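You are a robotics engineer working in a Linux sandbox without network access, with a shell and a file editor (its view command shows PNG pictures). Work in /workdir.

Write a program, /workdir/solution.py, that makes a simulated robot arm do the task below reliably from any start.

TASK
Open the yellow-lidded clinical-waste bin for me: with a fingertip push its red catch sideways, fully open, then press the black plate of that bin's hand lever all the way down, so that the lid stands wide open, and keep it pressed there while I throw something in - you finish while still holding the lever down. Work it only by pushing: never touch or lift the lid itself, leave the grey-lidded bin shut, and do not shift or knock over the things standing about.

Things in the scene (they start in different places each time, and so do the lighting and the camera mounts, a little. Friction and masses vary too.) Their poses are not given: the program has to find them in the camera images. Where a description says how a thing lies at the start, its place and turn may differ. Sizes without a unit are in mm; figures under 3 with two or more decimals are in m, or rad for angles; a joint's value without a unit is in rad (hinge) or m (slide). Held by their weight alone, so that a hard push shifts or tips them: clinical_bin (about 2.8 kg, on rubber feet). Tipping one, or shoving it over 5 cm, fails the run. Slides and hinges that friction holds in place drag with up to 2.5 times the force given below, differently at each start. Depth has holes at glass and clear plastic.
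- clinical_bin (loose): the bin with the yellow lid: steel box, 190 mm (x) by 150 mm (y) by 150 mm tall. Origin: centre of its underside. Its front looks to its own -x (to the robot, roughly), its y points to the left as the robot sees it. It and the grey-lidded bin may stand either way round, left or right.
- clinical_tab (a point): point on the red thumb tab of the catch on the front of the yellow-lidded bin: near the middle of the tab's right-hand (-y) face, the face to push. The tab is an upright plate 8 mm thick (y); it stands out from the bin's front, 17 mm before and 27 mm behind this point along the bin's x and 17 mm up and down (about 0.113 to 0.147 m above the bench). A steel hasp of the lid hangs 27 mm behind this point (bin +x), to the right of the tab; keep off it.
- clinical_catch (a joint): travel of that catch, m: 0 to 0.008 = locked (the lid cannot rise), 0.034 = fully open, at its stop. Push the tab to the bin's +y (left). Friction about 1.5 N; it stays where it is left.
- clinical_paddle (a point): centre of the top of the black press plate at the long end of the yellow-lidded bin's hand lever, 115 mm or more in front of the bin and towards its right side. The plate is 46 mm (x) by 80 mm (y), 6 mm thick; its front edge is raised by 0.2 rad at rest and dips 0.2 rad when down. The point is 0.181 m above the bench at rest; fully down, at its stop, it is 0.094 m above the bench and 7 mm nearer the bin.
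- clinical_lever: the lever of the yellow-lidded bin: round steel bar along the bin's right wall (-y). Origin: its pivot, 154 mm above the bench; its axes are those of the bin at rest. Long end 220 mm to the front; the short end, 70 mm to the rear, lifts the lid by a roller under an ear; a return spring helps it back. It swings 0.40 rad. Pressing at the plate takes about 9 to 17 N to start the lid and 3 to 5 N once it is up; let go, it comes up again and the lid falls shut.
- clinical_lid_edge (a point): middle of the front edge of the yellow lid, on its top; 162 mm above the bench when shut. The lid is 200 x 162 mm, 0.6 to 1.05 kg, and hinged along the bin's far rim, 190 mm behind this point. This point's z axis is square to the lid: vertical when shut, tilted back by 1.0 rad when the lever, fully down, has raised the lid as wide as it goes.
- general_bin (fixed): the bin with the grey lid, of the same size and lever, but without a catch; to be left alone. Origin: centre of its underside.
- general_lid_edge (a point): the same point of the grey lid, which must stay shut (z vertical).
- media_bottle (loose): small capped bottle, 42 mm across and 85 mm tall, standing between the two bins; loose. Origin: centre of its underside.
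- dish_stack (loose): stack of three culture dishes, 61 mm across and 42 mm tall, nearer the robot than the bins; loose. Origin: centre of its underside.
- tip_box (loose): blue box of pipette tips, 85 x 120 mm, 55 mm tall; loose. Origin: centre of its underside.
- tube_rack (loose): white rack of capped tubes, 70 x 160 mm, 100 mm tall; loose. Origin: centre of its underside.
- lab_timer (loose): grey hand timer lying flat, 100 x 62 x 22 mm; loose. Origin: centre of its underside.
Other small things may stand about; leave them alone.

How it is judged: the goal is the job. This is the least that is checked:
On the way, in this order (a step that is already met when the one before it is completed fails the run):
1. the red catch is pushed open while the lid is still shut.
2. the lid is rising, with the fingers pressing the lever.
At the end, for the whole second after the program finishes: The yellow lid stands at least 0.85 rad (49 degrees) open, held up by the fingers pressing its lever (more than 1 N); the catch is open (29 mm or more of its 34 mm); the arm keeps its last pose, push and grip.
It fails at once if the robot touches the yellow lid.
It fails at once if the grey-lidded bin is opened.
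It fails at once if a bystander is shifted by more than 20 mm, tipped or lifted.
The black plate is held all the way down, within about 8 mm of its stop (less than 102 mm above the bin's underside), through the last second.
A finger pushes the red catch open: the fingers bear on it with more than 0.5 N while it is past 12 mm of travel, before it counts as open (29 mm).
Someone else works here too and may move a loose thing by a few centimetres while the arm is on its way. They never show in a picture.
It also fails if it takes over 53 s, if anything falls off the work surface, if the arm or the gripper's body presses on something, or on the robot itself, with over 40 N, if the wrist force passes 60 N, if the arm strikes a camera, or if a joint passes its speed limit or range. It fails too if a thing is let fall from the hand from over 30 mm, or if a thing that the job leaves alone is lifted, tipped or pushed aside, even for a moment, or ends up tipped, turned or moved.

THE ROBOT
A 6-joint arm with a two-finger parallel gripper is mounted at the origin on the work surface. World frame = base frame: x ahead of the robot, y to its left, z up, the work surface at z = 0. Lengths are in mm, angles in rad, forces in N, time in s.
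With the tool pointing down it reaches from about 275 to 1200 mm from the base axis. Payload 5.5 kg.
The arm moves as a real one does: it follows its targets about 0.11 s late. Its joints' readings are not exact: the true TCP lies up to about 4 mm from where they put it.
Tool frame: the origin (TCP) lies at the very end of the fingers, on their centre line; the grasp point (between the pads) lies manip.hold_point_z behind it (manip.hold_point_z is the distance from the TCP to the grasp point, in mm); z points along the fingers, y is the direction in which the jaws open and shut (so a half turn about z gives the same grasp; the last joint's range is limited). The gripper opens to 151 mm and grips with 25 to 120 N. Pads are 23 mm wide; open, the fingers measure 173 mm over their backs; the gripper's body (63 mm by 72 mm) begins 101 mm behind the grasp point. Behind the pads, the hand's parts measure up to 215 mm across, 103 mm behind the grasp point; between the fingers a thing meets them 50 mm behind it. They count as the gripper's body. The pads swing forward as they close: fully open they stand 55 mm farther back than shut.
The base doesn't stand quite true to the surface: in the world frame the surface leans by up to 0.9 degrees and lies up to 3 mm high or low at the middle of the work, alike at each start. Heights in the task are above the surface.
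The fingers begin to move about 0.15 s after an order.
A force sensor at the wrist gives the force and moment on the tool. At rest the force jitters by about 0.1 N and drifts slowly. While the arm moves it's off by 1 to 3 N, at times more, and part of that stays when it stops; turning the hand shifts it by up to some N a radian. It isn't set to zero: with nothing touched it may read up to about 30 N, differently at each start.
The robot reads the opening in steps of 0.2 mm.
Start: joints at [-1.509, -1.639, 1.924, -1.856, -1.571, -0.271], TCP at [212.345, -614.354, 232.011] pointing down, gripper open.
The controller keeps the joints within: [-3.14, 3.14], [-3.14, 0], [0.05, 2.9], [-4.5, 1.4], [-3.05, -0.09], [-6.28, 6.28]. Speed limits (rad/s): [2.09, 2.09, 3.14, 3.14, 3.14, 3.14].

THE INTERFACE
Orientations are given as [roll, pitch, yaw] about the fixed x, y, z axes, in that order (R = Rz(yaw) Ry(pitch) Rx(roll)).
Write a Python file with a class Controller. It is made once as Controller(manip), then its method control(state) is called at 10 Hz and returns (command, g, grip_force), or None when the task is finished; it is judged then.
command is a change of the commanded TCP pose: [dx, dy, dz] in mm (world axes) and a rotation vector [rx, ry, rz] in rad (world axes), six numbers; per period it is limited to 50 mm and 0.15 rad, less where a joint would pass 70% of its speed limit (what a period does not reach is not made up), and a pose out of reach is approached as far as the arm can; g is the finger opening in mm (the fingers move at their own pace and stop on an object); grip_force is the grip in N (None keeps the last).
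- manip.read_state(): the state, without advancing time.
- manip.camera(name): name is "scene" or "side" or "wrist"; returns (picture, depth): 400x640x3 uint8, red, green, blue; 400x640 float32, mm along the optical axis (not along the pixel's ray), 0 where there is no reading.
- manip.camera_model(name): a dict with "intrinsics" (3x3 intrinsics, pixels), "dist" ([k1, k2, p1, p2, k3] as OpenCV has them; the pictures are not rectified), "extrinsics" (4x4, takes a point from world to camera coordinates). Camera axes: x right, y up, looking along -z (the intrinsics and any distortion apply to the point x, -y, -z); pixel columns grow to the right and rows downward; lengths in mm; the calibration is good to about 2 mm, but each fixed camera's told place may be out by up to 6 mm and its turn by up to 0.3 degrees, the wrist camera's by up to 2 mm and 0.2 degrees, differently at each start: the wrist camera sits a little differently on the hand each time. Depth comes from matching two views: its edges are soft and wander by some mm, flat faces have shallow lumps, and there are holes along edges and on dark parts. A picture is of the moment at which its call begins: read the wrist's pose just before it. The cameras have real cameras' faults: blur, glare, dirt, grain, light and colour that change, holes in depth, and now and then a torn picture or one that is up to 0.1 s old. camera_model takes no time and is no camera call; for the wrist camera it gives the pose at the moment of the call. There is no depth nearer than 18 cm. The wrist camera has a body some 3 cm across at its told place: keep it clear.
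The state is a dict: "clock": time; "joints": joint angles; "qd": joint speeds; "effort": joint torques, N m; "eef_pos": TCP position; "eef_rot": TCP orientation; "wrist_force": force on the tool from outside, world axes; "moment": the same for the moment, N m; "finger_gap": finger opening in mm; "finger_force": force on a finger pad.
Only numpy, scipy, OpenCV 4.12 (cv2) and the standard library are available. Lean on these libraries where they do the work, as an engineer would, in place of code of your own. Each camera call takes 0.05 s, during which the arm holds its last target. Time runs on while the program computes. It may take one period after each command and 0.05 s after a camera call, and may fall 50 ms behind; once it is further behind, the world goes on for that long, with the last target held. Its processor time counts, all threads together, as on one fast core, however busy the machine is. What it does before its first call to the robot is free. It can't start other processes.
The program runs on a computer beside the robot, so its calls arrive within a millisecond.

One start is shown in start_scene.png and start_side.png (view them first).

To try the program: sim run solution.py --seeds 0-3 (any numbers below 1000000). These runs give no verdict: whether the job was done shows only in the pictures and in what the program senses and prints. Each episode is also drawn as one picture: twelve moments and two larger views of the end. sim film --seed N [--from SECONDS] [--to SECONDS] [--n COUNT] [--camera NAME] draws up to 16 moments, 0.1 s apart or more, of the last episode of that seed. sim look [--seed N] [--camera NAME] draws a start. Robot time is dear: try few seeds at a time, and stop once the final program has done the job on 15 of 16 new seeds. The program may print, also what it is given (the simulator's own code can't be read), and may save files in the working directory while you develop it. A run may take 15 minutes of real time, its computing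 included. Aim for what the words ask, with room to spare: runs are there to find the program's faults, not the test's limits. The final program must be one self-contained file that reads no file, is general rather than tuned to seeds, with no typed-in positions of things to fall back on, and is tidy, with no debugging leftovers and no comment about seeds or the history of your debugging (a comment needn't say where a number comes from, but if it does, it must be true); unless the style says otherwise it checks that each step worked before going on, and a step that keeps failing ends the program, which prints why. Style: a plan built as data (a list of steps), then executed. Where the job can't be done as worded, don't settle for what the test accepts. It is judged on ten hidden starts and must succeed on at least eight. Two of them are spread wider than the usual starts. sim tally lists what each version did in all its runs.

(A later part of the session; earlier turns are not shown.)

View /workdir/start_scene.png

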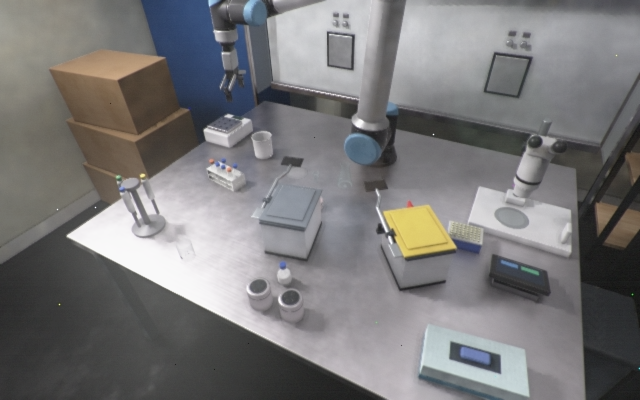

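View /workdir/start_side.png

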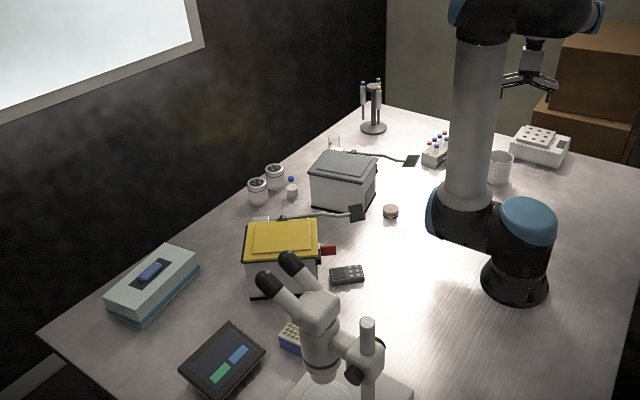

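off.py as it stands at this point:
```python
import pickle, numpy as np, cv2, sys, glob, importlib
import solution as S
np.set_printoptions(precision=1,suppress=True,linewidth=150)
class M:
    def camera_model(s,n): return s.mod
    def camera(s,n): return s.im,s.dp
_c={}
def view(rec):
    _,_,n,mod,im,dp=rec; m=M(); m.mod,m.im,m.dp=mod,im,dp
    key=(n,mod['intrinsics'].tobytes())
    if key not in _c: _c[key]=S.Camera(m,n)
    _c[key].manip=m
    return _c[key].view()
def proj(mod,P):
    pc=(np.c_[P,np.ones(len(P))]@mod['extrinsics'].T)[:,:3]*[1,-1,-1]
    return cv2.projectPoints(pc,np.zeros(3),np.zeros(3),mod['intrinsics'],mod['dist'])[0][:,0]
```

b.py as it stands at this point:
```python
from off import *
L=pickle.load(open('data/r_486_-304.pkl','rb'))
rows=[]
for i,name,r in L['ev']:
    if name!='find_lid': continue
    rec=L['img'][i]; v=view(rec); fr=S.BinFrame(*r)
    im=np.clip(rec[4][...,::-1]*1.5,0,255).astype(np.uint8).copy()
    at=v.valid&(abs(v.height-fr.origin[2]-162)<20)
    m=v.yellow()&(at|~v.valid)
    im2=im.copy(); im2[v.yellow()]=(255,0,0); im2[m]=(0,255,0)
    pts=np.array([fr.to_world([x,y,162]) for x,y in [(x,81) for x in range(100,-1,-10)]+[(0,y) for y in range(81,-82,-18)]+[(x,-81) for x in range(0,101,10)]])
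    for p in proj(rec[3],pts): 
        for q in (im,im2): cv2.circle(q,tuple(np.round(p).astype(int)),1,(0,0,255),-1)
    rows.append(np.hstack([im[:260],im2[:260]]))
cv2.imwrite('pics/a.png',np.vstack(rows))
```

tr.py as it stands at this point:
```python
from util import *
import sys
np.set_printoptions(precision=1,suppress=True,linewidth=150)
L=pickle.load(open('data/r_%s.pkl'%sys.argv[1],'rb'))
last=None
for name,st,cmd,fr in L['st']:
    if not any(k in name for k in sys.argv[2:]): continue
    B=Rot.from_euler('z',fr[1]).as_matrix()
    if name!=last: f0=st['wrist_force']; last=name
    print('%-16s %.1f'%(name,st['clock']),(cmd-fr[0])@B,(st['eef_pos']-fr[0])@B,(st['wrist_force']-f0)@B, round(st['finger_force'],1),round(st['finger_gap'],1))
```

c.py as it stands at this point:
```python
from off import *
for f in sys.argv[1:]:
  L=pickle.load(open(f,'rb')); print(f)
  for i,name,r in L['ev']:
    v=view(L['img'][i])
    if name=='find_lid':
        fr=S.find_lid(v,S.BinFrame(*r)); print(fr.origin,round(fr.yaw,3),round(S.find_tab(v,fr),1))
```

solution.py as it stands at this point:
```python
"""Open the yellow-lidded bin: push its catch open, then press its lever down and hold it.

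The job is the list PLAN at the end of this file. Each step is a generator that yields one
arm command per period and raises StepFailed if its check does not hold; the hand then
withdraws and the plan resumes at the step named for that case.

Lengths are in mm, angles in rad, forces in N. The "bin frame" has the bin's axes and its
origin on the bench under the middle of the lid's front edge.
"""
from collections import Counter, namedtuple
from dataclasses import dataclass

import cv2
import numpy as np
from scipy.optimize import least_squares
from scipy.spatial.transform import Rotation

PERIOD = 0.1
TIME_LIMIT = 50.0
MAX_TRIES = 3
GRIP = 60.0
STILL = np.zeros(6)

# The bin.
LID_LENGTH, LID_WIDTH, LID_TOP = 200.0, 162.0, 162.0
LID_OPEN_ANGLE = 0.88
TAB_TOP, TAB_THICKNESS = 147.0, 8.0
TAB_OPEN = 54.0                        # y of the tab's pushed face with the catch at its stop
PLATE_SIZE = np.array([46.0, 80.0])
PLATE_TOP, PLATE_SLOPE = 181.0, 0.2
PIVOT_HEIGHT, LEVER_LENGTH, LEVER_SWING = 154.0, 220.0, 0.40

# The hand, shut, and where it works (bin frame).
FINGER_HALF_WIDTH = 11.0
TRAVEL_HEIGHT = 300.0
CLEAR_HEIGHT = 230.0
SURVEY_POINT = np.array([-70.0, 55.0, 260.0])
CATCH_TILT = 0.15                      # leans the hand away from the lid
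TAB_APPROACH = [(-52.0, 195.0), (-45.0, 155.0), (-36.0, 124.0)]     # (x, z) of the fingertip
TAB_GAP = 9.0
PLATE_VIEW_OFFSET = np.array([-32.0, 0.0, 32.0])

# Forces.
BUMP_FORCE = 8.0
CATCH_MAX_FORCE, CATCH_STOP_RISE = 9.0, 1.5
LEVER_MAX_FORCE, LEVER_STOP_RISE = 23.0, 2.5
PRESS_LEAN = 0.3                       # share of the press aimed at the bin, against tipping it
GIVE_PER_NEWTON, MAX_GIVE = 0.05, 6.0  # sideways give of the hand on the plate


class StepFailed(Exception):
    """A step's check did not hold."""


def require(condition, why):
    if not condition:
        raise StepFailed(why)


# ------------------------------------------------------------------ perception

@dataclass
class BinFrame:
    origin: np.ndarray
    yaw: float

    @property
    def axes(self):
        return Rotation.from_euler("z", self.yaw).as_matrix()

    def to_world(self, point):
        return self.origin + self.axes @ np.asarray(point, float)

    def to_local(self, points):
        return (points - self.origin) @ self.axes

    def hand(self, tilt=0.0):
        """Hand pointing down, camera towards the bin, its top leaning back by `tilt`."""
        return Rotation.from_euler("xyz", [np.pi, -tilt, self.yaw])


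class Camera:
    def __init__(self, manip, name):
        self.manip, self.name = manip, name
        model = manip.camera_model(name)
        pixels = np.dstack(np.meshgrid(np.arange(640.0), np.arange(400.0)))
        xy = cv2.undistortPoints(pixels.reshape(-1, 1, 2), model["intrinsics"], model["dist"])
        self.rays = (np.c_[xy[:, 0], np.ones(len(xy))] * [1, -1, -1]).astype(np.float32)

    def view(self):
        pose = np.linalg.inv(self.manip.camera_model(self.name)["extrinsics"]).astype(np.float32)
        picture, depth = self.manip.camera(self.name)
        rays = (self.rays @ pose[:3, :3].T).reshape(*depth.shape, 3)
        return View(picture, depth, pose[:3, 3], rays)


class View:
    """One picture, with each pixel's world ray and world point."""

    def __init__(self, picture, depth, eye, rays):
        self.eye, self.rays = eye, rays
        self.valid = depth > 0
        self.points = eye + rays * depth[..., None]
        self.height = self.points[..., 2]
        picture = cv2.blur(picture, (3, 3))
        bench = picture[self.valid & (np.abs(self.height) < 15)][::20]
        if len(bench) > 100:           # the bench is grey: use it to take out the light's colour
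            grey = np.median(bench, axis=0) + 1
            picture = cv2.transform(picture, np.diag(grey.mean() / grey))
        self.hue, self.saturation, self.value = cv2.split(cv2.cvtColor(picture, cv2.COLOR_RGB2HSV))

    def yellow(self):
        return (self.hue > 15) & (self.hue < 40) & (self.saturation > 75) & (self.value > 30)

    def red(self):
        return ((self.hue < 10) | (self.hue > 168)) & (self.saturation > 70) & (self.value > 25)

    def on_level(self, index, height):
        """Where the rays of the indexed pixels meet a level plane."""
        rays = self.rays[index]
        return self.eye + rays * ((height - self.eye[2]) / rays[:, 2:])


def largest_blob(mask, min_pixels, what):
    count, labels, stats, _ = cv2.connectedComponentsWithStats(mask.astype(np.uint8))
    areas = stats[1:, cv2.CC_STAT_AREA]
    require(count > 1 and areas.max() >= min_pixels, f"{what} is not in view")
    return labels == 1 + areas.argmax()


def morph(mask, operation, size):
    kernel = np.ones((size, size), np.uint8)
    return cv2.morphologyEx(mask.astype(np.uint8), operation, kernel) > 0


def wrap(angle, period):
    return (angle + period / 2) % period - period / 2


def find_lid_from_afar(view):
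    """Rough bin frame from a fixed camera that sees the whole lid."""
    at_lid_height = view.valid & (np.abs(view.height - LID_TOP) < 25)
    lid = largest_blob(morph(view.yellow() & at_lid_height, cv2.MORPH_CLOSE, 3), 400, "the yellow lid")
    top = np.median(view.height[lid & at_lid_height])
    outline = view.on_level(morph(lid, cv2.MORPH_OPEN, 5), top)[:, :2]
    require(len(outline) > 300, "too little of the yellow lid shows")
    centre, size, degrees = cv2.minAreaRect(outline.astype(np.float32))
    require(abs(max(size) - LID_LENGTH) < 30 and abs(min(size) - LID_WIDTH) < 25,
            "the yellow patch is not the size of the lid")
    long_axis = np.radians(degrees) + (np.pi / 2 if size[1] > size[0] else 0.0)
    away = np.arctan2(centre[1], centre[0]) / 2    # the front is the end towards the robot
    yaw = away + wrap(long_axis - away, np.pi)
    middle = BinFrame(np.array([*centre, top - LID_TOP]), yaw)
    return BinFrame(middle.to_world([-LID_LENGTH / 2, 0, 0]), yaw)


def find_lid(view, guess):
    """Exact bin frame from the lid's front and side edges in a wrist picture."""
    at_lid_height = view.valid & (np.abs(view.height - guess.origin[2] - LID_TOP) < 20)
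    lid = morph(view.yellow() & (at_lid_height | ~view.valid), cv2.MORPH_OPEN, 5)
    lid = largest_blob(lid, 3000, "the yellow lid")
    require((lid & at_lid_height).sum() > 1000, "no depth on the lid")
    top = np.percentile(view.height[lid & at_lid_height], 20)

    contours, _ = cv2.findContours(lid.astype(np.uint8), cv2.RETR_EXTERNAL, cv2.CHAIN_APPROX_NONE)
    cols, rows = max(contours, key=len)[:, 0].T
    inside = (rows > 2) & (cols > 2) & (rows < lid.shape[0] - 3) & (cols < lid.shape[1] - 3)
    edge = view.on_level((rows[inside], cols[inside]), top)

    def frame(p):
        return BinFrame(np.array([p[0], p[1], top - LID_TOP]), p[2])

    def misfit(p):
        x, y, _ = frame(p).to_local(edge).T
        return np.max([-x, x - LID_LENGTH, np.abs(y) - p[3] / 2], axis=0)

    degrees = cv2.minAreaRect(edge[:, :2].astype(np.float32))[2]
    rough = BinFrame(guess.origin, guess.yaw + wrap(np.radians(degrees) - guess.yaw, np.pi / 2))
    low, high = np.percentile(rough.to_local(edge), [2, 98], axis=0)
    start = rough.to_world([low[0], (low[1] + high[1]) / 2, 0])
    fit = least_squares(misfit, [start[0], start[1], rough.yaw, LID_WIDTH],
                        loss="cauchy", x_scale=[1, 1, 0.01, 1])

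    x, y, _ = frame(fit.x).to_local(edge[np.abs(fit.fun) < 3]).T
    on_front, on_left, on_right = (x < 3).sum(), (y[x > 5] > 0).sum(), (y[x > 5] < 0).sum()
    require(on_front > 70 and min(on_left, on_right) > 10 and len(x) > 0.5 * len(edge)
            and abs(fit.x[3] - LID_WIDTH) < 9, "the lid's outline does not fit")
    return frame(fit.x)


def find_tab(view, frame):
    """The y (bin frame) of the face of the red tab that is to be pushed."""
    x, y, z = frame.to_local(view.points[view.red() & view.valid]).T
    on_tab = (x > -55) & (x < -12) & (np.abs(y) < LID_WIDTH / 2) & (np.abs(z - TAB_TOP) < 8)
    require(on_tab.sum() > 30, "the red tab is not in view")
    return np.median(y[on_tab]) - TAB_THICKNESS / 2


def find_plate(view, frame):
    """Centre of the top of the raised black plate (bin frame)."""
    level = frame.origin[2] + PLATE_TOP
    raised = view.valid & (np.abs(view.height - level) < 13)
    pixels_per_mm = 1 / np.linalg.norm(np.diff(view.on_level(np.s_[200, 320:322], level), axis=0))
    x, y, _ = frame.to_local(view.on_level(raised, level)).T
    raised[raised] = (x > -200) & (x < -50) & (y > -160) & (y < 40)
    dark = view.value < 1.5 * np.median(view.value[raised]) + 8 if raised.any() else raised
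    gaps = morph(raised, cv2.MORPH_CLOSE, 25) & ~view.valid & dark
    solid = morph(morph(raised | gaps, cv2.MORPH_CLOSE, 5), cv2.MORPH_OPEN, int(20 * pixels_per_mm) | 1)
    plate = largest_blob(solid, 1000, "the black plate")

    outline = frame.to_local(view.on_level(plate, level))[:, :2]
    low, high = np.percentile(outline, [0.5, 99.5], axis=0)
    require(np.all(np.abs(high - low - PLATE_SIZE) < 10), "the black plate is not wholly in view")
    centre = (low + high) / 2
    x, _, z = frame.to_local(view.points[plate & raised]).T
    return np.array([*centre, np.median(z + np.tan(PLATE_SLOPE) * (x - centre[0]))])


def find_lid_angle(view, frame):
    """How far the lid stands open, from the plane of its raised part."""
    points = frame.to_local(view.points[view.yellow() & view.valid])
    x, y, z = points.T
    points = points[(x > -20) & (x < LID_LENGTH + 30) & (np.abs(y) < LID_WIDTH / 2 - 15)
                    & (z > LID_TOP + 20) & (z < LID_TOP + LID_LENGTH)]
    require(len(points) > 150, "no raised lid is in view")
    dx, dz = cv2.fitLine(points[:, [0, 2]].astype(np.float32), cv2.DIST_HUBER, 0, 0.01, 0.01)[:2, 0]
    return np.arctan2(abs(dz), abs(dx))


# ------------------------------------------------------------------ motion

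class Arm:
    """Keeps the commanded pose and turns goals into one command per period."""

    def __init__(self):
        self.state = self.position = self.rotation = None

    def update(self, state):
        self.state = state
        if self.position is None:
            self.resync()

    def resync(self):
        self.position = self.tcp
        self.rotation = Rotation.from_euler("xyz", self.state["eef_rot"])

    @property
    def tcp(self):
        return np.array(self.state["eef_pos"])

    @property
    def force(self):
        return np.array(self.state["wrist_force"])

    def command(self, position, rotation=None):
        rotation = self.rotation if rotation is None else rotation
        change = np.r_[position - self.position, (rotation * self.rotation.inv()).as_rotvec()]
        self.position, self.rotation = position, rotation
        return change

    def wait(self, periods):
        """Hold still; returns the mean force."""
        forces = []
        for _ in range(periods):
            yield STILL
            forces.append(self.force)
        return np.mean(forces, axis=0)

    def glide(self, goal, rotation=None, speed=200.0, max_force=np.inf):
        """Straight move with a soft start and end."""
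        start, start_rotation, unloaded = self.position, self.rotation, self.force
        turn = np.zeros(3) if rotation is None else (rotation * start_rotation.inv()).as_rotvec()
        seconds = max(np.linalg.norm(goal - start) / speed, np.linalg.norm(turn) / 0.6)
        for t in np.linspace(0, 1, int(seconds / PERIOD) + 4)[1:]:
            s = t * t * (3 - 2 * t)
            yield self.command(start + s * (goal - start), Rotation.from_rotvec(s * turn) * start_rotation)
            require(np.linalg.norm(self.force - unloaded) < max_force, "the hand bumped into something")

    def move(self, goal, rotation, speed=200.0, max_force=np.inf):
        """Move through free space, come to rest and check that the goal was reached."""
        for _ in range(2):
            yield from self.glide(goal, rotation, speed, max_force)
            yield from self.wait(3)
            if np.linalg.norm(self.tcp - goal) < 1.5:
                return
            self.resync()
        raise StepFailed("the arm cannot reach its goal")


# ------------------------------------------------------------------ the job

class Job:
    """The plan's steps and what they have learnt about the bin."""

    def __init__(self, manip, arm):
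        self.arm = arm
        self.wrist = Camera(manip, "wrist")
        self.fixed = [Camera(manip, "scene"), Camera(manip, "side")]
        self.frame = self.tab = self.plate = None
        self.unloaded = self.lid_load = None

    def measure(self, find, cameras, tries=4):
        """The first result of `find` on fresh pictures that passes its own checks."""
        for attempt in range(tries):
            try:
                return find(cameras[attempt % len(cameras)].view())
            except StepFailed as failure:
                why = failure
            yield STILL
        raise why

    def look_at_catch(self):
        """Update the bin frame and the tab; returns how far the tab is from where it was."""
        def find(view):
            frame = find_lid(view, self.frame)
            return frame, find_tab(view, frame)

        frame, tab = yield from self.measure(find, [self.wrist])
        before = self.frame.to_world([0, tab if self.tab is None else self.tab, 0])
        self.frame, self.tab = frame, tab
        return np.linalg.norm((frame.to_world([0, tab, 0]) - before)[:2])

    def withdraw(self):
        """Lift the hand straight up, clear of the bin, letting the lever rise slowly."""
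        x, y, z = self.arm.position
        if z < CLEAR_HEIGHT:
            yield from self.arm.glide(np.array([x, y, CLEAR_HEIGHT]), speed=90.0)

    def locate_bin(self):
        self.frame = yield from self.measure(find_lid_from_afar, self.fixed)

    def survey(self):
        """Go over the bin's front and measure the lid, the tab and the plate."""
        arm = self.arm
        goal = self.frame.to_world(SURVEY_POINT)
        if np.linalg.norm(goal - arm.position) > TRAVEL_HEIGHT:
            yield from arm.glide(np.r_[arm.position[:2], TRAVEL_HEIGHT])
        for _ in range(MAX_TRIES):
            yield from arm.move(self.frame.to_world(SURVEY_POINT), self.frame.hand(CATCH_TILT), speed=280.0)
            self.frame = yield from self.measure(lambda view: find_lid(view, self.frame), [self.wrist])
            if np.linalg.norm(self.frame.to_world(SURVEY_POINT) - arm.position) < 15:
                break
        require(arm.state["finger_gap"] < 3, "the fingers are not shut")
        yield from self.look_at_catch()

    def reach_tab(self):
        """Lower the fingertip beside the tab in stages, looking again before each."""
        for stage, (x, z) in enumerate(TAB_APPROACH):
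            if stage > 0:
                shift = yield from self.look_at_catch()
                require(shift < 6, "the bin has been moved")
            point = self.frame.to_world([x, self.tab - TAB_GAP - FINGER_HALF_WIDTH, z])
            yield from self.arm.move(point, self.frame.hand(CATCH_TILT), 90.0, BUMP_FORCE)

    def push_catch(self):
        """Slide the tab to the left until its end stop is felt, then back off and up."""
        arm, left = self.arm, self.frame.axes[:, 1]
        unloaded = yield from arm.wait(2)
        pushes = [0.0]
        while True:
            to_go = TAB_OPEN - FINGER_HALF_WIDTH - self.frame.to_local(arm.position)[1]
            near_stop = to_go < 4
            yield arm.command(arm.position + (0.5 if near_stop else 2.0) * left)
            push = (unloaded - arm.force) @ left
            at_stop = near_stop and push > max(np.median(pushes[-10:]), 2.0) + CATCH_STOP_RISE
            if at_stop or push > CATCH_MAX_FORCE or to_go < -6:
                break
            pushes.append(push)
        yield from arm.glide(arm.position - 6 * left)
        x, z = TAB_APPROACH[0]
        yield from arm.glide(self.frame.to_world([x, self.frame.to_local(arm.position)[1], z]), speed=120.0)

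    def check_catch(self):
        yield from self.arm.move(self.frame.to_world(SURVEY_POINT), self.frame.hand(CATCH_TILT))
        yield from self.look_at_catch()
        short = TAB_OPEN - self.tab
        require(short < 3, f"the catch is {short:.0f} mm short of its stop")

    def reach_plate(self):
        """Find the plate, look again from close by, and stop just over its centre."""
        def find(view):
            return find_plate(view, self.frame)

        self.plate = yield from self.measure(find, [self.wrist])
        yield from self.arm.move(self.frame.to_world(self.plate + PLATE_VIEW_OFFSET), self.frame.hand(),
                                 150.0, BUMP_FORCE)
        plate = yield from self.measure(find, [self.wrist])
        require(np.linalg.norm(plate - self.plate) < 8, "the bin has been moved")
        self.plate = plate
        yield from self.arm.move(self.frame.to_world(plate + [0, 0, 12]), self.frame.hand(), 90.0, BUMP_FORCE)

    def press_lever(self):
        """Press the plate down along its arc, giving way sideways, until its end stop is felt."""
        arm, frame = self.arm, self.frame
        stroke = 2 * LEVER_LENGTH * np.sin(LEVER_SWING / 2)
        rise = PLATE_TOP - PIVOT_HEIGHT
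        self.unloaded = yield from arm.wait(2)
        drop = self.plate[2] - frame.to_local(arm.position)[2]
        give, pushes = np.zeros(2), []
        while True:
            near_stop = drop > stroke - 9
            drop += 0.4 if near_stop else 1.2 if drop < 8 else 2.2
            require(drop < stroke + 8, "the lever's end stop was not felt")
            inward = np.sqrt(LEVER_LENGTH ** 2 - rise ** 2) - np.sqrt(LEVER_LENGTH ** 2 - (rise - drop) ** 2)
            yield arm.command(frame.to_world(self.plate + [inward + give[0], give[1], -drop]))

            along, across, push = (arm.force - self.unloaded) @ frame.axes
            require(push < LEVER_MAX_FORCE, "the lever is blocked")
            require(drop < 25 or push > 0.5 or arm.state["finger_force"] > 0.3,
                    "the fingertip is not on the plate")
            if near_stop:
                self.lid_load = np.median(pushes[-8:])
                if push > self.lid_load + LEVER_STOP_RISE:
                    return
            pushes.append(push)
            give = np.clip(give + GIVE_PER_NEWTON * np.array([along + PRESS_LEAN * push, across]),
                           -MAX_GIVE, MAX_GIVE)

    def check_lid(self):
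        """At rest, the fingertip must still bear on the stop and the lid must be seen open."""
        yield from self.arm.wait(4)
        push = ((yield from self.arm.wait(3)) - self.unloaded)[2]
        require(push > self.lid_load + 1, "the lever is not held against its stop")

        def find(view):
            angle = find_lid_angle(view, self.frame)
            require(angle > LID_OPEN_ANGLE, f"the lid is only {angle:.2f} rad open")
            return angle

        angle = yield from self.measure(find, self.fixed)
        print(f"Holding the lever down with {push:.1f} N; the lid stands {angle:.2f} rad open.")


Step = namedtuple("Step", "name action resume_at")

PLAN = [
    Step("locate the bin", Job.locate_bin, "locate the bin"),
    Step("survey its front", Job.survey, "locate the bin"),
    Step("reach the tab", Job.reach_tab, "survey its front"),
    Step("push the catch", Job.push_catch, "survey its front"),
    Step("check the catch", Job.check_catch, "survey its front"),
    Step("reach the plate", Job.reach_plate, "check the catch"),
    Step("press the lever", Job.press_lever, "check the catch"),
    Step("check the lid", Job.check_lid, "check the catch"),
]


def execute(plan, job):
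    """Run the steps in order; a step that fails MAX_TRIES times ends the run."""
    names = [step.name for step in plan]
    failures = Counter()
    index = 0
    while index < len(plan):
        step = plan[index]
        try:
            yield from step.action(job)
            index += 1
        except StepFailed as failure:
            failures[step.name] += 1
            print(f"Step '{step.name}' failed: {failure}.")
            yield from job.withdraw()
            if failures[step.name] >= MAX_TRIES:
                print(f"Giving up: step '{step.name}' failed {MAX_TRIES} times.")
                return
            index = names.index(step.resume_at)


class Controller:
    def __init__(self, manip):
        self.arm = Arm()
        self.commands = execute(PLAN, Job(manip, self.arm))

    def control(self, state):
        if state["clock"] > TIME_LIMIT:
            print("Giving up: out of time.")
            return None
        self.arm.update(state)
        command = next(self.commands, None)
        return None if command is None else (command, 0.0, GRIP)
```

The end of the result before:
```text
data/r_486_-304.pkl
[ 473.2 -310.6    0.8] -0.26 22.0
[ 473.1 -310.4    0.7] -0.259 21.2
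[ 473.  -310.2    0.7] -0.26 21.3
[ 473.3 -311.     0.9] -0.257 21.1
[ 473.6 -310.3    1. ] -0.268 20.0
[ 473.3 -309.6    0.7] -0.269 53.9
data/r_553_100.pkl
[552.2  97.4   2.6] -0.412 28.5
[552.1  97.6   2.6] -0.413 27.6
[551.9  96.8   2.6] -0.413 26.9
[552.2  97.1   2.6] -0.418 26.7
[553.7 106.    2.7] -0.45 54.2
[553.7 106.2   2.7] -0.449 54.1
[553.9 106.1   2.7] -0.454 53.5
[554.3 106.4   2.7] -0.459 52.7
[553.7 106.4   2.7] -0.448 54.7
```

```bash
cd /workdir; cat solution.py devtail.py > dev.py; sim run dev.py --seeds 2-5
```

```text
seed 2: ran (26.32 s, 0.07 s of it while the program computed)
  peaks (forces smoothed over 0.04 s; joint_speed as a share of its limit): {'wrist_N': 15.43, 'joint_speed': 0.45}; upsets: ['clinical_bin was moved 19 mm at 7.7 s']
  printed:
      0.1 find_lid_from_afar (array([627.2, 125.1,  -3.2]), -0.687)
      4.5 find_lid (array([620.4, 115.6,   2. ]), -0.687)
      4.5 find_lid (array([620.8, 115.1,   2. ]), -0.694)
      4.5 find_tab 25.55
      6.1 find_lid (array([620.8, 114.7,   1.6]), -0.696)
      6.1 find_tab 25.18
      7.2 find_lid (array([621. , 114.9,   1.5]), -0.704)
      7.2 find_tab 24.72
      14.0 find_lid (array([636.8, 105.9,   1.5]), -0.7)
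      14.0 find_tab 54.41
      14.0 find_plate [-117.7  -68.3  184. ]
      15.6 find_plate [-117.8  -68.5  183.5]
      25.0 find_lid_angle 1.01
    Holding the lever down with 10.4 N; the lid stands 1.01 rad open.
    tag 627_125
seed 3: ran (28.06 s, 0.06 s of it while the program computed)
  peaks (forces smoothed over 0.04 s; joint_speed as a share of its limit): {'wrist_N': 14.34, 'joint_speed': 0.31}; upsets: ['clinical_bin was moved 25 mm at 4.0 s']
  printed:
      0.1 find_lid_from_afar (array([ 556. , -201.1,    1.4]), -0.262)
      3.3 find_lid (array([ 543. , -208.1,    1.9]), -0.265)
      3.3 find_lid (array([ 542.7, -207.8,    1.9]), -0.266)
      3.3 find_tab 21.61
      5.0 find_lid (array([ 530.3, -187.1,    2.2]), -0.273)
      5.0 find_tab 20.07
    Step 'reach the tab' failed: the bin has been moved.
      6.6 find_lid (array([ 529.6, -186.1,    2.1]), -0.266)
      6.6 find_lid (array([ 529.9, -186.3,    2.1]), -0.268)
      6.6 find_tab 20.91
      8.2 find_lid (array([ 529.6, -187. ,    2.1]), -0.272)
      8.2 find_tab 20.4
      9.2 find_lid (array([ 530. , -186.6,    2.1]), -0.278)
      9.2 find_tab 19.96
      15.5 find_lid (array([ 529.9, -185.9,    2.1]), -0.263)
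      15.5 find_tab 53.82
      15.5 find_plate [-119.6  -69.3  184.4]
      17.2 find_plate [-118.7  -68.1  183.8]
      26.7 find_lid_angle 0.95
    Holding the lever down with 10.4 N; the lid stands 0.95 rad open.
    tag 555_-201
seed 4: ran (25.7 s, 0.1 s of it while the program computed)
  peaks (forces smoothed over 0.04 s; joint_speed as a share of its limit): {'wrist_N': 17.94, 'joint_speed': 0.5}
  printed:
      0.1 find_lid_from_afar FAIL the yellow patch is not the size of the lid
      0.2 find_lid_from_afar (array([578.1, 191. ,  -4.3]), -0.249)
      4.8 find_lid (array([584.8, 187. ,   0.7]), -0.286)
      4.8 find_lid (array([585.5, 187.2,   0.7]), -0.294)
      4.8 find_tab 24.9
      6.4 find_lid (array([585.3, 187. ,   0.5]), -0.304)
      6.4 find_tab 24.47
      7.5 find_lid (array([585.6, 186.9,   0.5]), -0.307)
      7.5 find_tab 24.17
      13.7 find_lid (array([585.8, 187.2,   0.8]), -0.297)
      13.7 find_tab 53.95
      13.7 find_plate [-119.1  -67.8  183.8]
      15.4 find_plate [-120.6  -67.1  183.5]
      24.4 find_lid_angle 0.99
    Holding the lever down with 11.5 N; the lid stands 0.99 rad open.
    tag 578_191
seed 5: ran (24.15 s, 0.1 s of it while the program computed)
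  peaks (forces smoothed over 0.04 s; joint_speed as a share of its limit): {'wrist_N': 16.19, 'joint_speed': 0.31}
  printed:
      0.1 find_lid_from_afar (array([ 545.6, -102.4,    5.6]), 0.145)
      3.6 find_lid (array([ 534.8, -104.6,   -0.7]), 0.122)
      3.6 find_lid (array([ 533.6, -104.6,   -0.7]), 0.119)
      3.6 find_tab 27.6
      5.2 find_lid (array([ 534.3, -105.5,   -0.5]), 0.123)
      5.2 find_tab 28.74
      6.3 find_lid (array([ 534.4, -104.9,   -0.3]), 0.119)
      6.3 find_tab 28.11
      12.3 find_lid (array([ 533.7, -104.5,   -0.8]), 0.115)
      12.3 find_tab 53.72
      12.3 find_plate [-118.8  -69.7  183.6]
      14.1 find_plate [-118.8  -68.8  183.5]
      22.8 find_lid_angle 1.01
    Holding the lever down with 10.8 N; the lid stands 1.01 rad open.
    tag 545_-102
seed 2 drawn, picture: /workdir/pics/film_9_2.png
seed 3 drawn, picture: /workdir/pics/film_9_3.png
seed 4 drawn, picture: /workdir/pics/film_9_4.png
seed 5 drawn, picture: /workdir/pics/film_9_5.png
4 run
```

```bash
cd /workdir; cat > b.py <<'E'
from off import *
rows=[]
for f in sorted(glob.glob('data/r_*')):
    L=pickle.load(open(f,'rb'))
    rec=L['img'][0]; v=view(rec)
    fr=S.BinFrame(*[e for e in L['ev'] if e[1]=='find_lid'][0][2])
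    at=v.valid&(abs(v.height-162)<25)
    im=rec[4][...,::-1].copy(); im2=im.copy(); im2[v.yellow()]=(255,0,0); im2[v.yellow()&at]=(0,255,0)
    u,w=np.round(proj(rec[3],fr.to_world([100,0,162])[None])[0]).astype(int)
    rec2=L['img'][-1]; v2=view(rec2); im3=rec2[4][...,::-1].copy(); im4=im3.copy(); im4[v2.yellow()&v2.valid]=(0,255,0)
    rows.append(np.vstack([cv2.resize(q[w-70:w+50,u-60:u+60],None,fx=2,fy=2,interpolation=0) for q in (im,im2,im3,im4)]))
    lid=S.largest_blob(S.morph(v.yellow()&at,cv2.MORPH_CLOSE,3),400,'')
    top=np.median(v.height[lid&at])
    print(f,top,cv2.minAreaRect(v.on_level(S.morph(lid,cv2.MORPH_OPEN,5),top)[:,:2].astype(np.float32))[1], np.median(v.saturation[lid]),np.median(v.hue[lid]))
cv2.imwrite('pics/a.png',np.hstack(rows))
E
python3 b.py; python3 tr.py 627_125 push | awk 'NR%2==0'; python3 tr.py 578_191 press 'the lid' | awk 'NR%3==0'; sim film --seed 2 --from 7.2 --to 8.7 --n 16 --camera wrist
```

View /workdir/pics/a.png

```text
data/r_486_-304.pkl 157.72357 (174.5439453125, 206.62753295898438) 145.0 22.0
data/r_545_-102.pkl 167.56702 (210.3445587158203, 169.52597045898438) 146.0 23.0
data/r_553_100.pkl 168.82172 (169.88156127929688, 207.25643920898438) 145.0 24.0
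data/r_555_-201.pkl 163.3638 (178.72021484375, 206.91644287109375) 139.0 26.0
data/r_578_191.pkl 166.76416 (176.10723876953125, 104.37223052978516) 88.0 28.0
data/r_627_125.pkl 158.75024 (171.1178741455078, 205.44253540039062) 126.0 27.0
push the catch   8.2 [-36.    4.7 124. ] [-36.    4.7 124. ] [-0.1 -0.4 -0.2] 0.0 0.0
push the catch   8.4 [-36.    8.7 124. ] [-36.1   5.  124. ] [ 0.3 -0.5 -0. ] 0.0 0.0
push the catch   8.6 [-36.   12.7 124. ] [-36.    8.5 124. ] [ 0.1 -0.5 -0.4] 0.0 0.0
push the catch   8.8 [-36.   16.7 124. ] [-36.   12.5 124. ] [ 0.2 -0.5 -0.4] 0.0 0.0
push the catch   9.0 [-36.   20.7 124. ] [-36.   16.5 124. ] [-0.2 -0.8 -0.5] 0.0 0.0
push the catch   9.2 [-36.   24.7 124. ] [-36.   20.4 124. ] [ 0.7 -3.6 -0.8] 1.7 -0.0
push the catch   9.4 [-36.   28.7 124. ] [-36.   24.2 123.9] [-0.1 -3.7  0.7] 1.7 -0.0
push the catch   9.6 [-36.   32.7 124. ] [-36.   28.2 123.9] [ 0.1 -4.1  0.7] 1.7 -0.0
push the catch   9.8 [-36.   36.7 124. ] [-36.   32.2 123.9] [ 0.4 -3.8 -0. ] 1.7 -0.0
push the catch   10.0 [-36.   40.7 124. ] [-36.   36.2 123.9] [-0.1 -3.4  0.3] 1.7 -0.0
push the catch   10.2 [-36.   41.7 124. ] [-36.   39.9 123.9] [ 0.6 -3.5 -0.3] 1.7 -0.0
push the catch   10.4 [-36.   42.7 124. ] [-36.   41.3 123.9] [ 0.4 -3.8 -0.2] 1.7 -0.0
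push the catch   10.6 [-36.   43.7 124. ] [-36.   42.3 123.9] [ 0.6 -3.6 -0.3] 1.7 -0.0
push the catch   10.8 [-36.   44.7 124. ] [-36.   43.3 123.9] [ 0.7 -3.7 -0.4] 1.7 -0.0
push the catch   11.0 [-36.   45.7 124. ] [-36.   44.3 123.9] [ 0.7 -3.7 -0.1] 1.7 -0.0
push the catch   11.2 [-36.   46.7 124. ] [-36.   45.3 123.8] [ 0.9 -3.6 -0.2] 1.7 -0.0
push the catch   11.4 [-36.   47.7 124. ] [-36.   46.3 123.8] [ 0.5 -3.8 -0.2] 1.7 -0.0
push the catch   11.6 [-36.   48.7 124. ] [-36.   47.3 123.8] [ 0.8 -3.4 -0.6] 1.7 -0.0
push the catch   11.8 [-36.   49.7 124. ] [-36.   48.3 123.8] [ 0.8 -3.8 -0.2] 1.7 -0.0
push the catch   12.0 [-36.   45.3 124. ] [-35.9  48.9 123.8] [ 0.7 -3.1 -0.3] 1.5 -0.0
push the catch   12.2 [-36.5  43.7 126.4] [-36.   45.7 124. ] [ 0.5 -0.3 -0.5] 0.0 -0.0
push the catch   12.4 [-40.1  43.7 142.4] [-36.9  43.6 126.9] [-0.2  0.1 -1.2] 0.0 0.0
push the catch   12.6 [-45.3  43.7 165.4] [-40.1  43.6 141.9] [ 0.2 -0.9 -0.4] 0.0 0.0
push the catch   12.8 [-50.   43.7 186. ] [-45.1  43.7 164.4] [-0.4  0.4  0.1] 0.0 0.0
push the catch   13.0 [-52.   43.7 195. ] [-49.6  43.8 184.9] [-0.5 -0.2  0.5] 0.0 0.0
press the lever  16.6 [-119.   -67.1  194.3] [-120.6  -67.1  195.5] [ 0.1  0.1 -0. ] 0.0 0.0
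press the lever  16.9 [-119.6  -67.1  190.7] [-119.2  -67.1  193.2] [0.  0.3 0.3] 0.0 0.0
press the lever  17.2 [-120.   -67.   187.1] [-119.7  -67.1  189.6] [ 0.6 -0.   0.2] 0.0 0.0
press the lever  17.6 [-120.5  -67.   183.5] [-120.2  -67.   186. ] [0.3 0.4 1.2] 0.5 0.0
press the lever  17.9 [-120.9  -67.   179.9] [-120.5  -67.   182.7] [-2.2 -0.4  5.4] 2.2 0.0
press the lever  18.1 [-121.4  -67.2  176.3] [-120.8  -67.   179.4] [-6.3 -1.5 14.8] 6.4 0.0
press the lever  18.4 [-122.2  -67.4  170.7] [-121.2  -67.1  176. ] [-6.9 -1.1 16.8] 7.5 0.0
press the lever  18.8 [-122.7  -67.5  164.1] [-121.8  -67.2  169.7] [-6.  -0.4 16.8] 7.7 0.0
press the lever  19.1 [-122.9  -67.5  157.5] [-122.3  -67.2  163. ] [-5.9 -0.  16.6] 7.9 0.0
press the lever  19.4 [-123.   -67.5  150.9] [-122.5  -67.2  156.4] [-6.   0.6 16.2] 7.6 0.0
press the lever  19.6 [-122.9  -67.4  144.3] [-122.5  -67.2  149.8] [-5.   0.4 14.7] 7.1 0.0
press the lever  19.9 [-122.5  -67.4  137.7] [-122.4  -67.2  143.1] [-4.2  0.5 12.7] 6.4 0.0
press the lever  20.2 [-121.9  -67.4  131.1] [-121.9  -67.2  136.4] [-3.7  0.1 11.9] 5.8 0.0
press the lever  20.6 [-121.1  -67.4  124.5] [-121.3  -67.2  129.7] [-3.3 -0.3 10.4] 5.1 0.0
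press the lever  20.9 [-120.   -67.4  117.9] [-120.4  -67.2  123. ] [-2.6 -0.2  8.9] 4.4 0.0
press the lever  21.1 [-118.8  -67.3  111.3] [-119.3  -67.2  116.4] [-2.3  0.1  8.2] 3.8 0.0
press the lever  21.4 [-117.2  -67.3  104.7] [-118.   -67.2  109.7] [-1.5  0.2  6.8] 3.4 0.0
press the lever  21.8 [-116.9  -67.3  103.5] [-116.9  -67.2  104.7] [-1.5  0.2  6. ] 2.9 0.0
press the lever  22.1 [-116.6  -67.3  102.3] [-116.6  -67.2  103.5] [-1.4  0.2  6.2] 2.9 0.0
press the lever  22.4 [-116.2  -67.2  101.1] [-116.2  -67.2  102.3] [-1.5  0.2  5.4] 2.8 0.0
press the lever  22.6 [-115.9  -67.3   99.9] [-115.9  -67.2  101.1] [-1.6 -0.2  5.1] 2.7 0.0
press the lever  22.9 [-115.6  -67.3   98.7] [-115.6  -67.2   99.9] [-1.4 -0.1  5.3] 2.8 0.0
press the lever  23.2 [-115.3  -67.3   97.5] [-115.3  -67.2   98.7] [-1.6 -0.2  5.7] 2.7 0.0
press the lever  23.6 [-114.9  -67.3   96.3] [-114.9  -67.3   97.4] [-3.  -0.2  7.8] 4.0 0.0
check the lid    23.9 [-114.9  -67.3   96.3] [-114.8  -67.2   96.8] [-0.9 -0.3  2. ] 6.1 0.0
check the lid    24.1 [-114.9  -67.3   96.3] [-114.7  -67.2   96.8] [-1.4 -0.3  2. ] 6.1 0.0
picture: /workdir/pics/part_0_2.png
```

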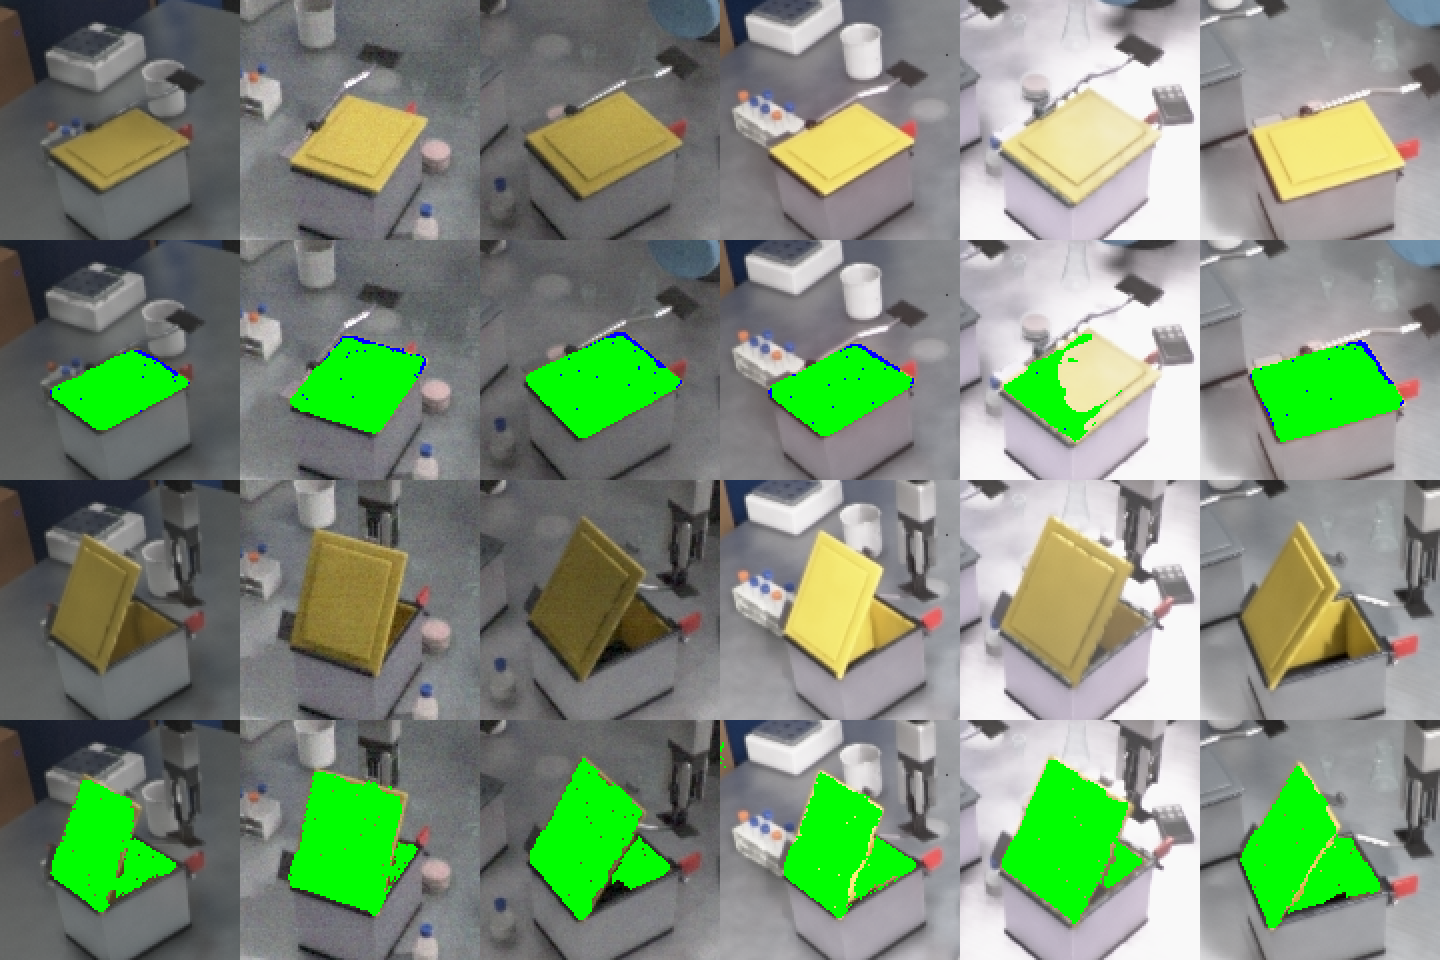

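```bash
cd /workdir; cat > ed.py <<'E'
s=open('solution.py').read()
def rep(a,b):
    global s
    assert s.count(a)==1,a
    s=s.replace(a,b)
def between(a,b,new):
    global s
    i=s.index(a); j=s.index(b,i); s=s[:i]+new+s[j:]
rep("LID_OPEN_ANGLE = 0.88","LID_OPEN_ANGLE = 0.85")
rep("CATCH_TILT = 0.15  ","CATCH_TILT = 0.2   ")
rep("[(-52.0, 195.0), (-45.0, 155.0), (-36.0, 124.0)]","[(-56.0, 195.0), (-52.0, 148.0), (-41.0, 124.0)]")
rep("LEVER_MAX_FORCE, LEVER_STOP_RISE = 23.0, 2.5","LEVER_MAX_FORCE, LEVER_MAX_LOW_FORCE, LEVER_STOP_RISE = 23.0, 17.0, 2.5")
between("    def yellow(self):","    def on_level",'''    def yellow(self, min_saturation):
        return (self.hue > 15) & (self.hue < 40) & (self.saturation > min_saturation) & (self.value > 25)

    def red(self):
        return ((self.hue < 12) | (self.hue > 166)) & (self.saturation > 50) & (self.value > 20)

''')
rep('''    lid = largest_blob(morph(view.yellow() & at_lid_height, cv2.MORPH_CLOSE, 3), 400, "the yellow lid")
''','''    lid = largest_blob(morph(view.yellow(PALE) & at_lid_height, cv2.MORPH_CLOSE, 3), 400, "the yellow lid")
    require((lid & view.yellow(VIVID)).sum() > 50, "the lid in view is not clearly yellow")
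''')
rep('''    at_lid_height = view.valid & (np.abs(view.height - guess.origin[2] - LID_TOP) < 20)
    lid = morph(view.yellow() & (at_lid_height | ~view.valid), cv2.MORPH_OPEN, 5)
    lid = largest_blob(lid, 3000, "the yellow lid")
''','''    at_lid_height = view.valid & (np.abs(view.height - guess.origin[2] - LID_TOP) < 20)
    lid = (view.yellow(PALE) & at_lid_height) | (view.yellow(VIVID) & ~view.valid)
    lid = largest_blob(morph(morph(lid, cv2.MORPH_CLOSE, 3), cv2.MORPH_OPEN, 15), 3000, "the yellow lid")
''')
rep("STILL = np.zeros(6)\n","STILL = np.zeros(6)\nPALE, VIVID = 35, 65                   # least saturation of yellow under glare, and without\n")
between('''    points = frame.to_local(view.points[view.yellow() & view.valid])''','''    require(len(points) > 150''','''    points = frame.to_local(view.points)
    x, y, z = np.moveaxis(points, -1, 0)
    over_bin = (x > 20) & (x < LID_LENGTH + 30) & (np.abs(y) < LID_WIDTH / 2 - 10)
    raised = view.valid & over_bin & (z > LID_TOP + 20) & (z < LID_TOP + LID_LENGTH)
    points = points[morph(raised, cv2.MORPH_ERODE, 3)]
''')
between("    def reach_tab","    def push_catch",'''    def reach_tab(self):
        """Lower the fingertip beside the tab in stages, looking again after each."""
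        for x, z in TAB_APPROACH:
            point = self.frame.to_world([x, self.tab - TAB_GAP - FINGER_HALF_WIDTH, z])
            yield from self.arm.move(point, self.frame.hand(CATCH_TILT), 90.0, BUMP_FORCE)
            shift = yield from self.look_at_catch()
            require(shift < 6, "the bin has been moved")

''')
rep('''require(push < LEVER_MAX_FORCE, "the lever is blocked")''','''require(push < (LEVER_MAX_LOW_FORCE if drop > stroke - 20 else LEVER_MAX_FORCE), "the lever is blocked")''')
open('solution.py','w').write(s)
E
python3 ed.py
cat > c.py <<'E'
from off import *
import collections
rng=np.random.default_rng(0)
def deg(rec,mode):
    a=list(rec); im=a[4].astype(np.float32); dp=a[5].copy()
    if mode=='dark': im=im*0.4+rng.normal(0,4,im.shape)
    if mode=='haze': im=im*0.55+110
    if mode=='bright': im=im*1.9
    if mode=='warm': im=im*[1.15,1,0.75]
    if mode=='cool': im=im*[0.8,1,1.25]
    if mode=='blur': im=cv2.GaussianBlur(im,(0,0),2)
    if mode=='holes':
        n=cv2.GaussianBlur(rng.normal(size=dp.shape),(0,0),3); n/=n.std()
        dp[(n>0)&(a[4].max(2)<55)]=0
    a[4]=np.clip(im,0,255).astype(np.uint8); a[5]=dp; return tuple(a)
Ls=[(f,pickle.load(open(f,'rb'))) for f in sorted(glob.glob('data/r_*'))[:int(sys.argv[1])]]
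for mode in sys.argv[2:]:
  R=collections.defaultdict(list); F=collections.Counter()
  for f,L in Ls:
    first=S.BinFrame(*[e for e in L['ev'] if e[1]=='find_lid'][0][2])
    for i,name,r in [(0,'afar',None)]+L['ev']:
      v=view(deg(L['img'][i],mode))
      try:
        if name=='afar': g=S.find_lid_from_afar(v); R[name].append(np.r_[first.to_local(g.origin),100*(g.yaw-first.yaw)])
        if name=='find_lid':
            fr=S.BinFrame(*r); g=S.find_lid(v,fr); R[name].append(np.r_[fr.to_local(g.origin),100*(g.yaw-fr.yaw)])
        if name=='find_tab': R[name].append([S.find_tab(v,fr)-r])
        if name=='find_plate': R[name].append(S.find_plate(v,fr)-r)
        if name=='find_lid_angle': R[name].append([100*(S.find_lid_angle(v,fr)-1)])
      except S.StepFailed as e: F[name,str(e)]+=1
  print(mode,dict(F))
  for k,a in R.items(): print('   ',k,len(a),np.mean(a,0),np.abs(a).max(0))
E
python3 c.py 99 none dark haze bright warm cool blur holes
```

```text
none {}
    afar 6 [6.5 4.9 0.7 0.7] [13.   9.7  6.2  3. ]
    find_lid 38 [-0.2  0.1  0.  -0.4] [1.3 2.1 0.  1.8]
    find_tab 29 [-0.] [0.5]
    find_plate 12 [ 0.  0. -0.] [0.4 0.  0.1]
    find_lid_angle 6 [-0.3] [5.2]
dark {('afar', 'the yellow patch is not the size of the lid'): 1}
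    afar 5 [4.2 4.6 1.1 0.2] [11.9 10.6  6.2  2.9]
    find_lid 38 [-0.1  0.3  0.  -0.6] [0.9 2.1 0.1 1.9]
    find_tab 29 [-0.] [0.5]
    find_plate 12 [ 0.1  0.  -0. ] [0.5 0.4 0.1]
    find_lid_angle 6 [-0.3] [5.2]
haze {('find_tab', 'the red tab is not in view'): 6, ('afar', 'the lid in view is not clearly yellow'): 1}
    afar 5 [5.1 7.4 0.1 0.3] [10.9 11.5  6.4  2. ]
    find_lid 38 [0.7 0.  0.  0. ] [1.5 1.5 0.1 1.5]
    find_tab 23 [0.5] [1.3]
    find_plate 12 [-0.1  0.   0. ] [0.5 0.4 0.1]
    find_lid_angle 6 [-0.3] [5.2]
bright {('afar', 'the yellow lid is not in view'): 2}
    afar 4 [9.8 6.2 1.1 0.2] [16.7 14.8  6.3  2.2]
    find_lid 38 [ 0.2  0.   0.  -0.7] [2.7 2.1 0.1 3. ]
    find_tab 29 [-0.] [0.3]
    find_plate 12 [ 0. -0. -0.] [0.4 0.1 0.1]
    find_lid_angle 6 [-0.3] [5.2]
warm {}
    afar 6 [6.3 5.1 0.6 0.5] [12.6  9.5  5.8  3. ]
    find_lid 38 [-0.2  0.2  0.  -0.4] [1.4 2.2 0.  1.8]
    find_tab 29 [-0.] [0.5]
    find_plate 12 [ 0.  0. -0.] [0.4 0.  0.1]
    find_lid_angle 6 [-0.3] [5.2]
cool {}
    afar 6 [6.1 3.5 0.7 0.7] [13.2  8.8  6.1  2.4]
    find_lid 38 [-0.2  0.1  0.  -0.4] [1.4 2.2 0.  1.7]
    find_tab 29 [-0.] [0.5]
    find_plate 12 [ 0.  0. -0.] [0.4 0.  0.1]
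    find_lid_angle 6 [-0.3] [5.2]
blur {('afar', 'the yellow patch is not the size of the lid'): 2}
    find_lid 38 [-0.3  0.2  0.  -0.4] [1.4 2.3 0.  1.7]
    find_tab 29 [-0.1] [0.6]
    find_plate 12 [ 0.1 -0.  -0. ] [0.5 0.2 0.1]
    find_lid_angle 6 [-0.3] [5.2]
    afar 4 [4.4 2.  2.5 1.2] [13.4  7.2  6.2  2.1]
holes {}
    afar 6 [6.4 4.7 0.8 1.1] [13.5  9.2  6.2  3.4]
    find_lid 38 [-0.4 -0.1  0.  -0.1] [1.6 2.1 0.  1.5]
    find_tab 29 [-0.] [0.5]
    find_plate 12 [ 0.1 -0.3 -0. ] [0.5 2.1 0.1]
    find_lid_angle 6 [-0.3] [5.2]
```

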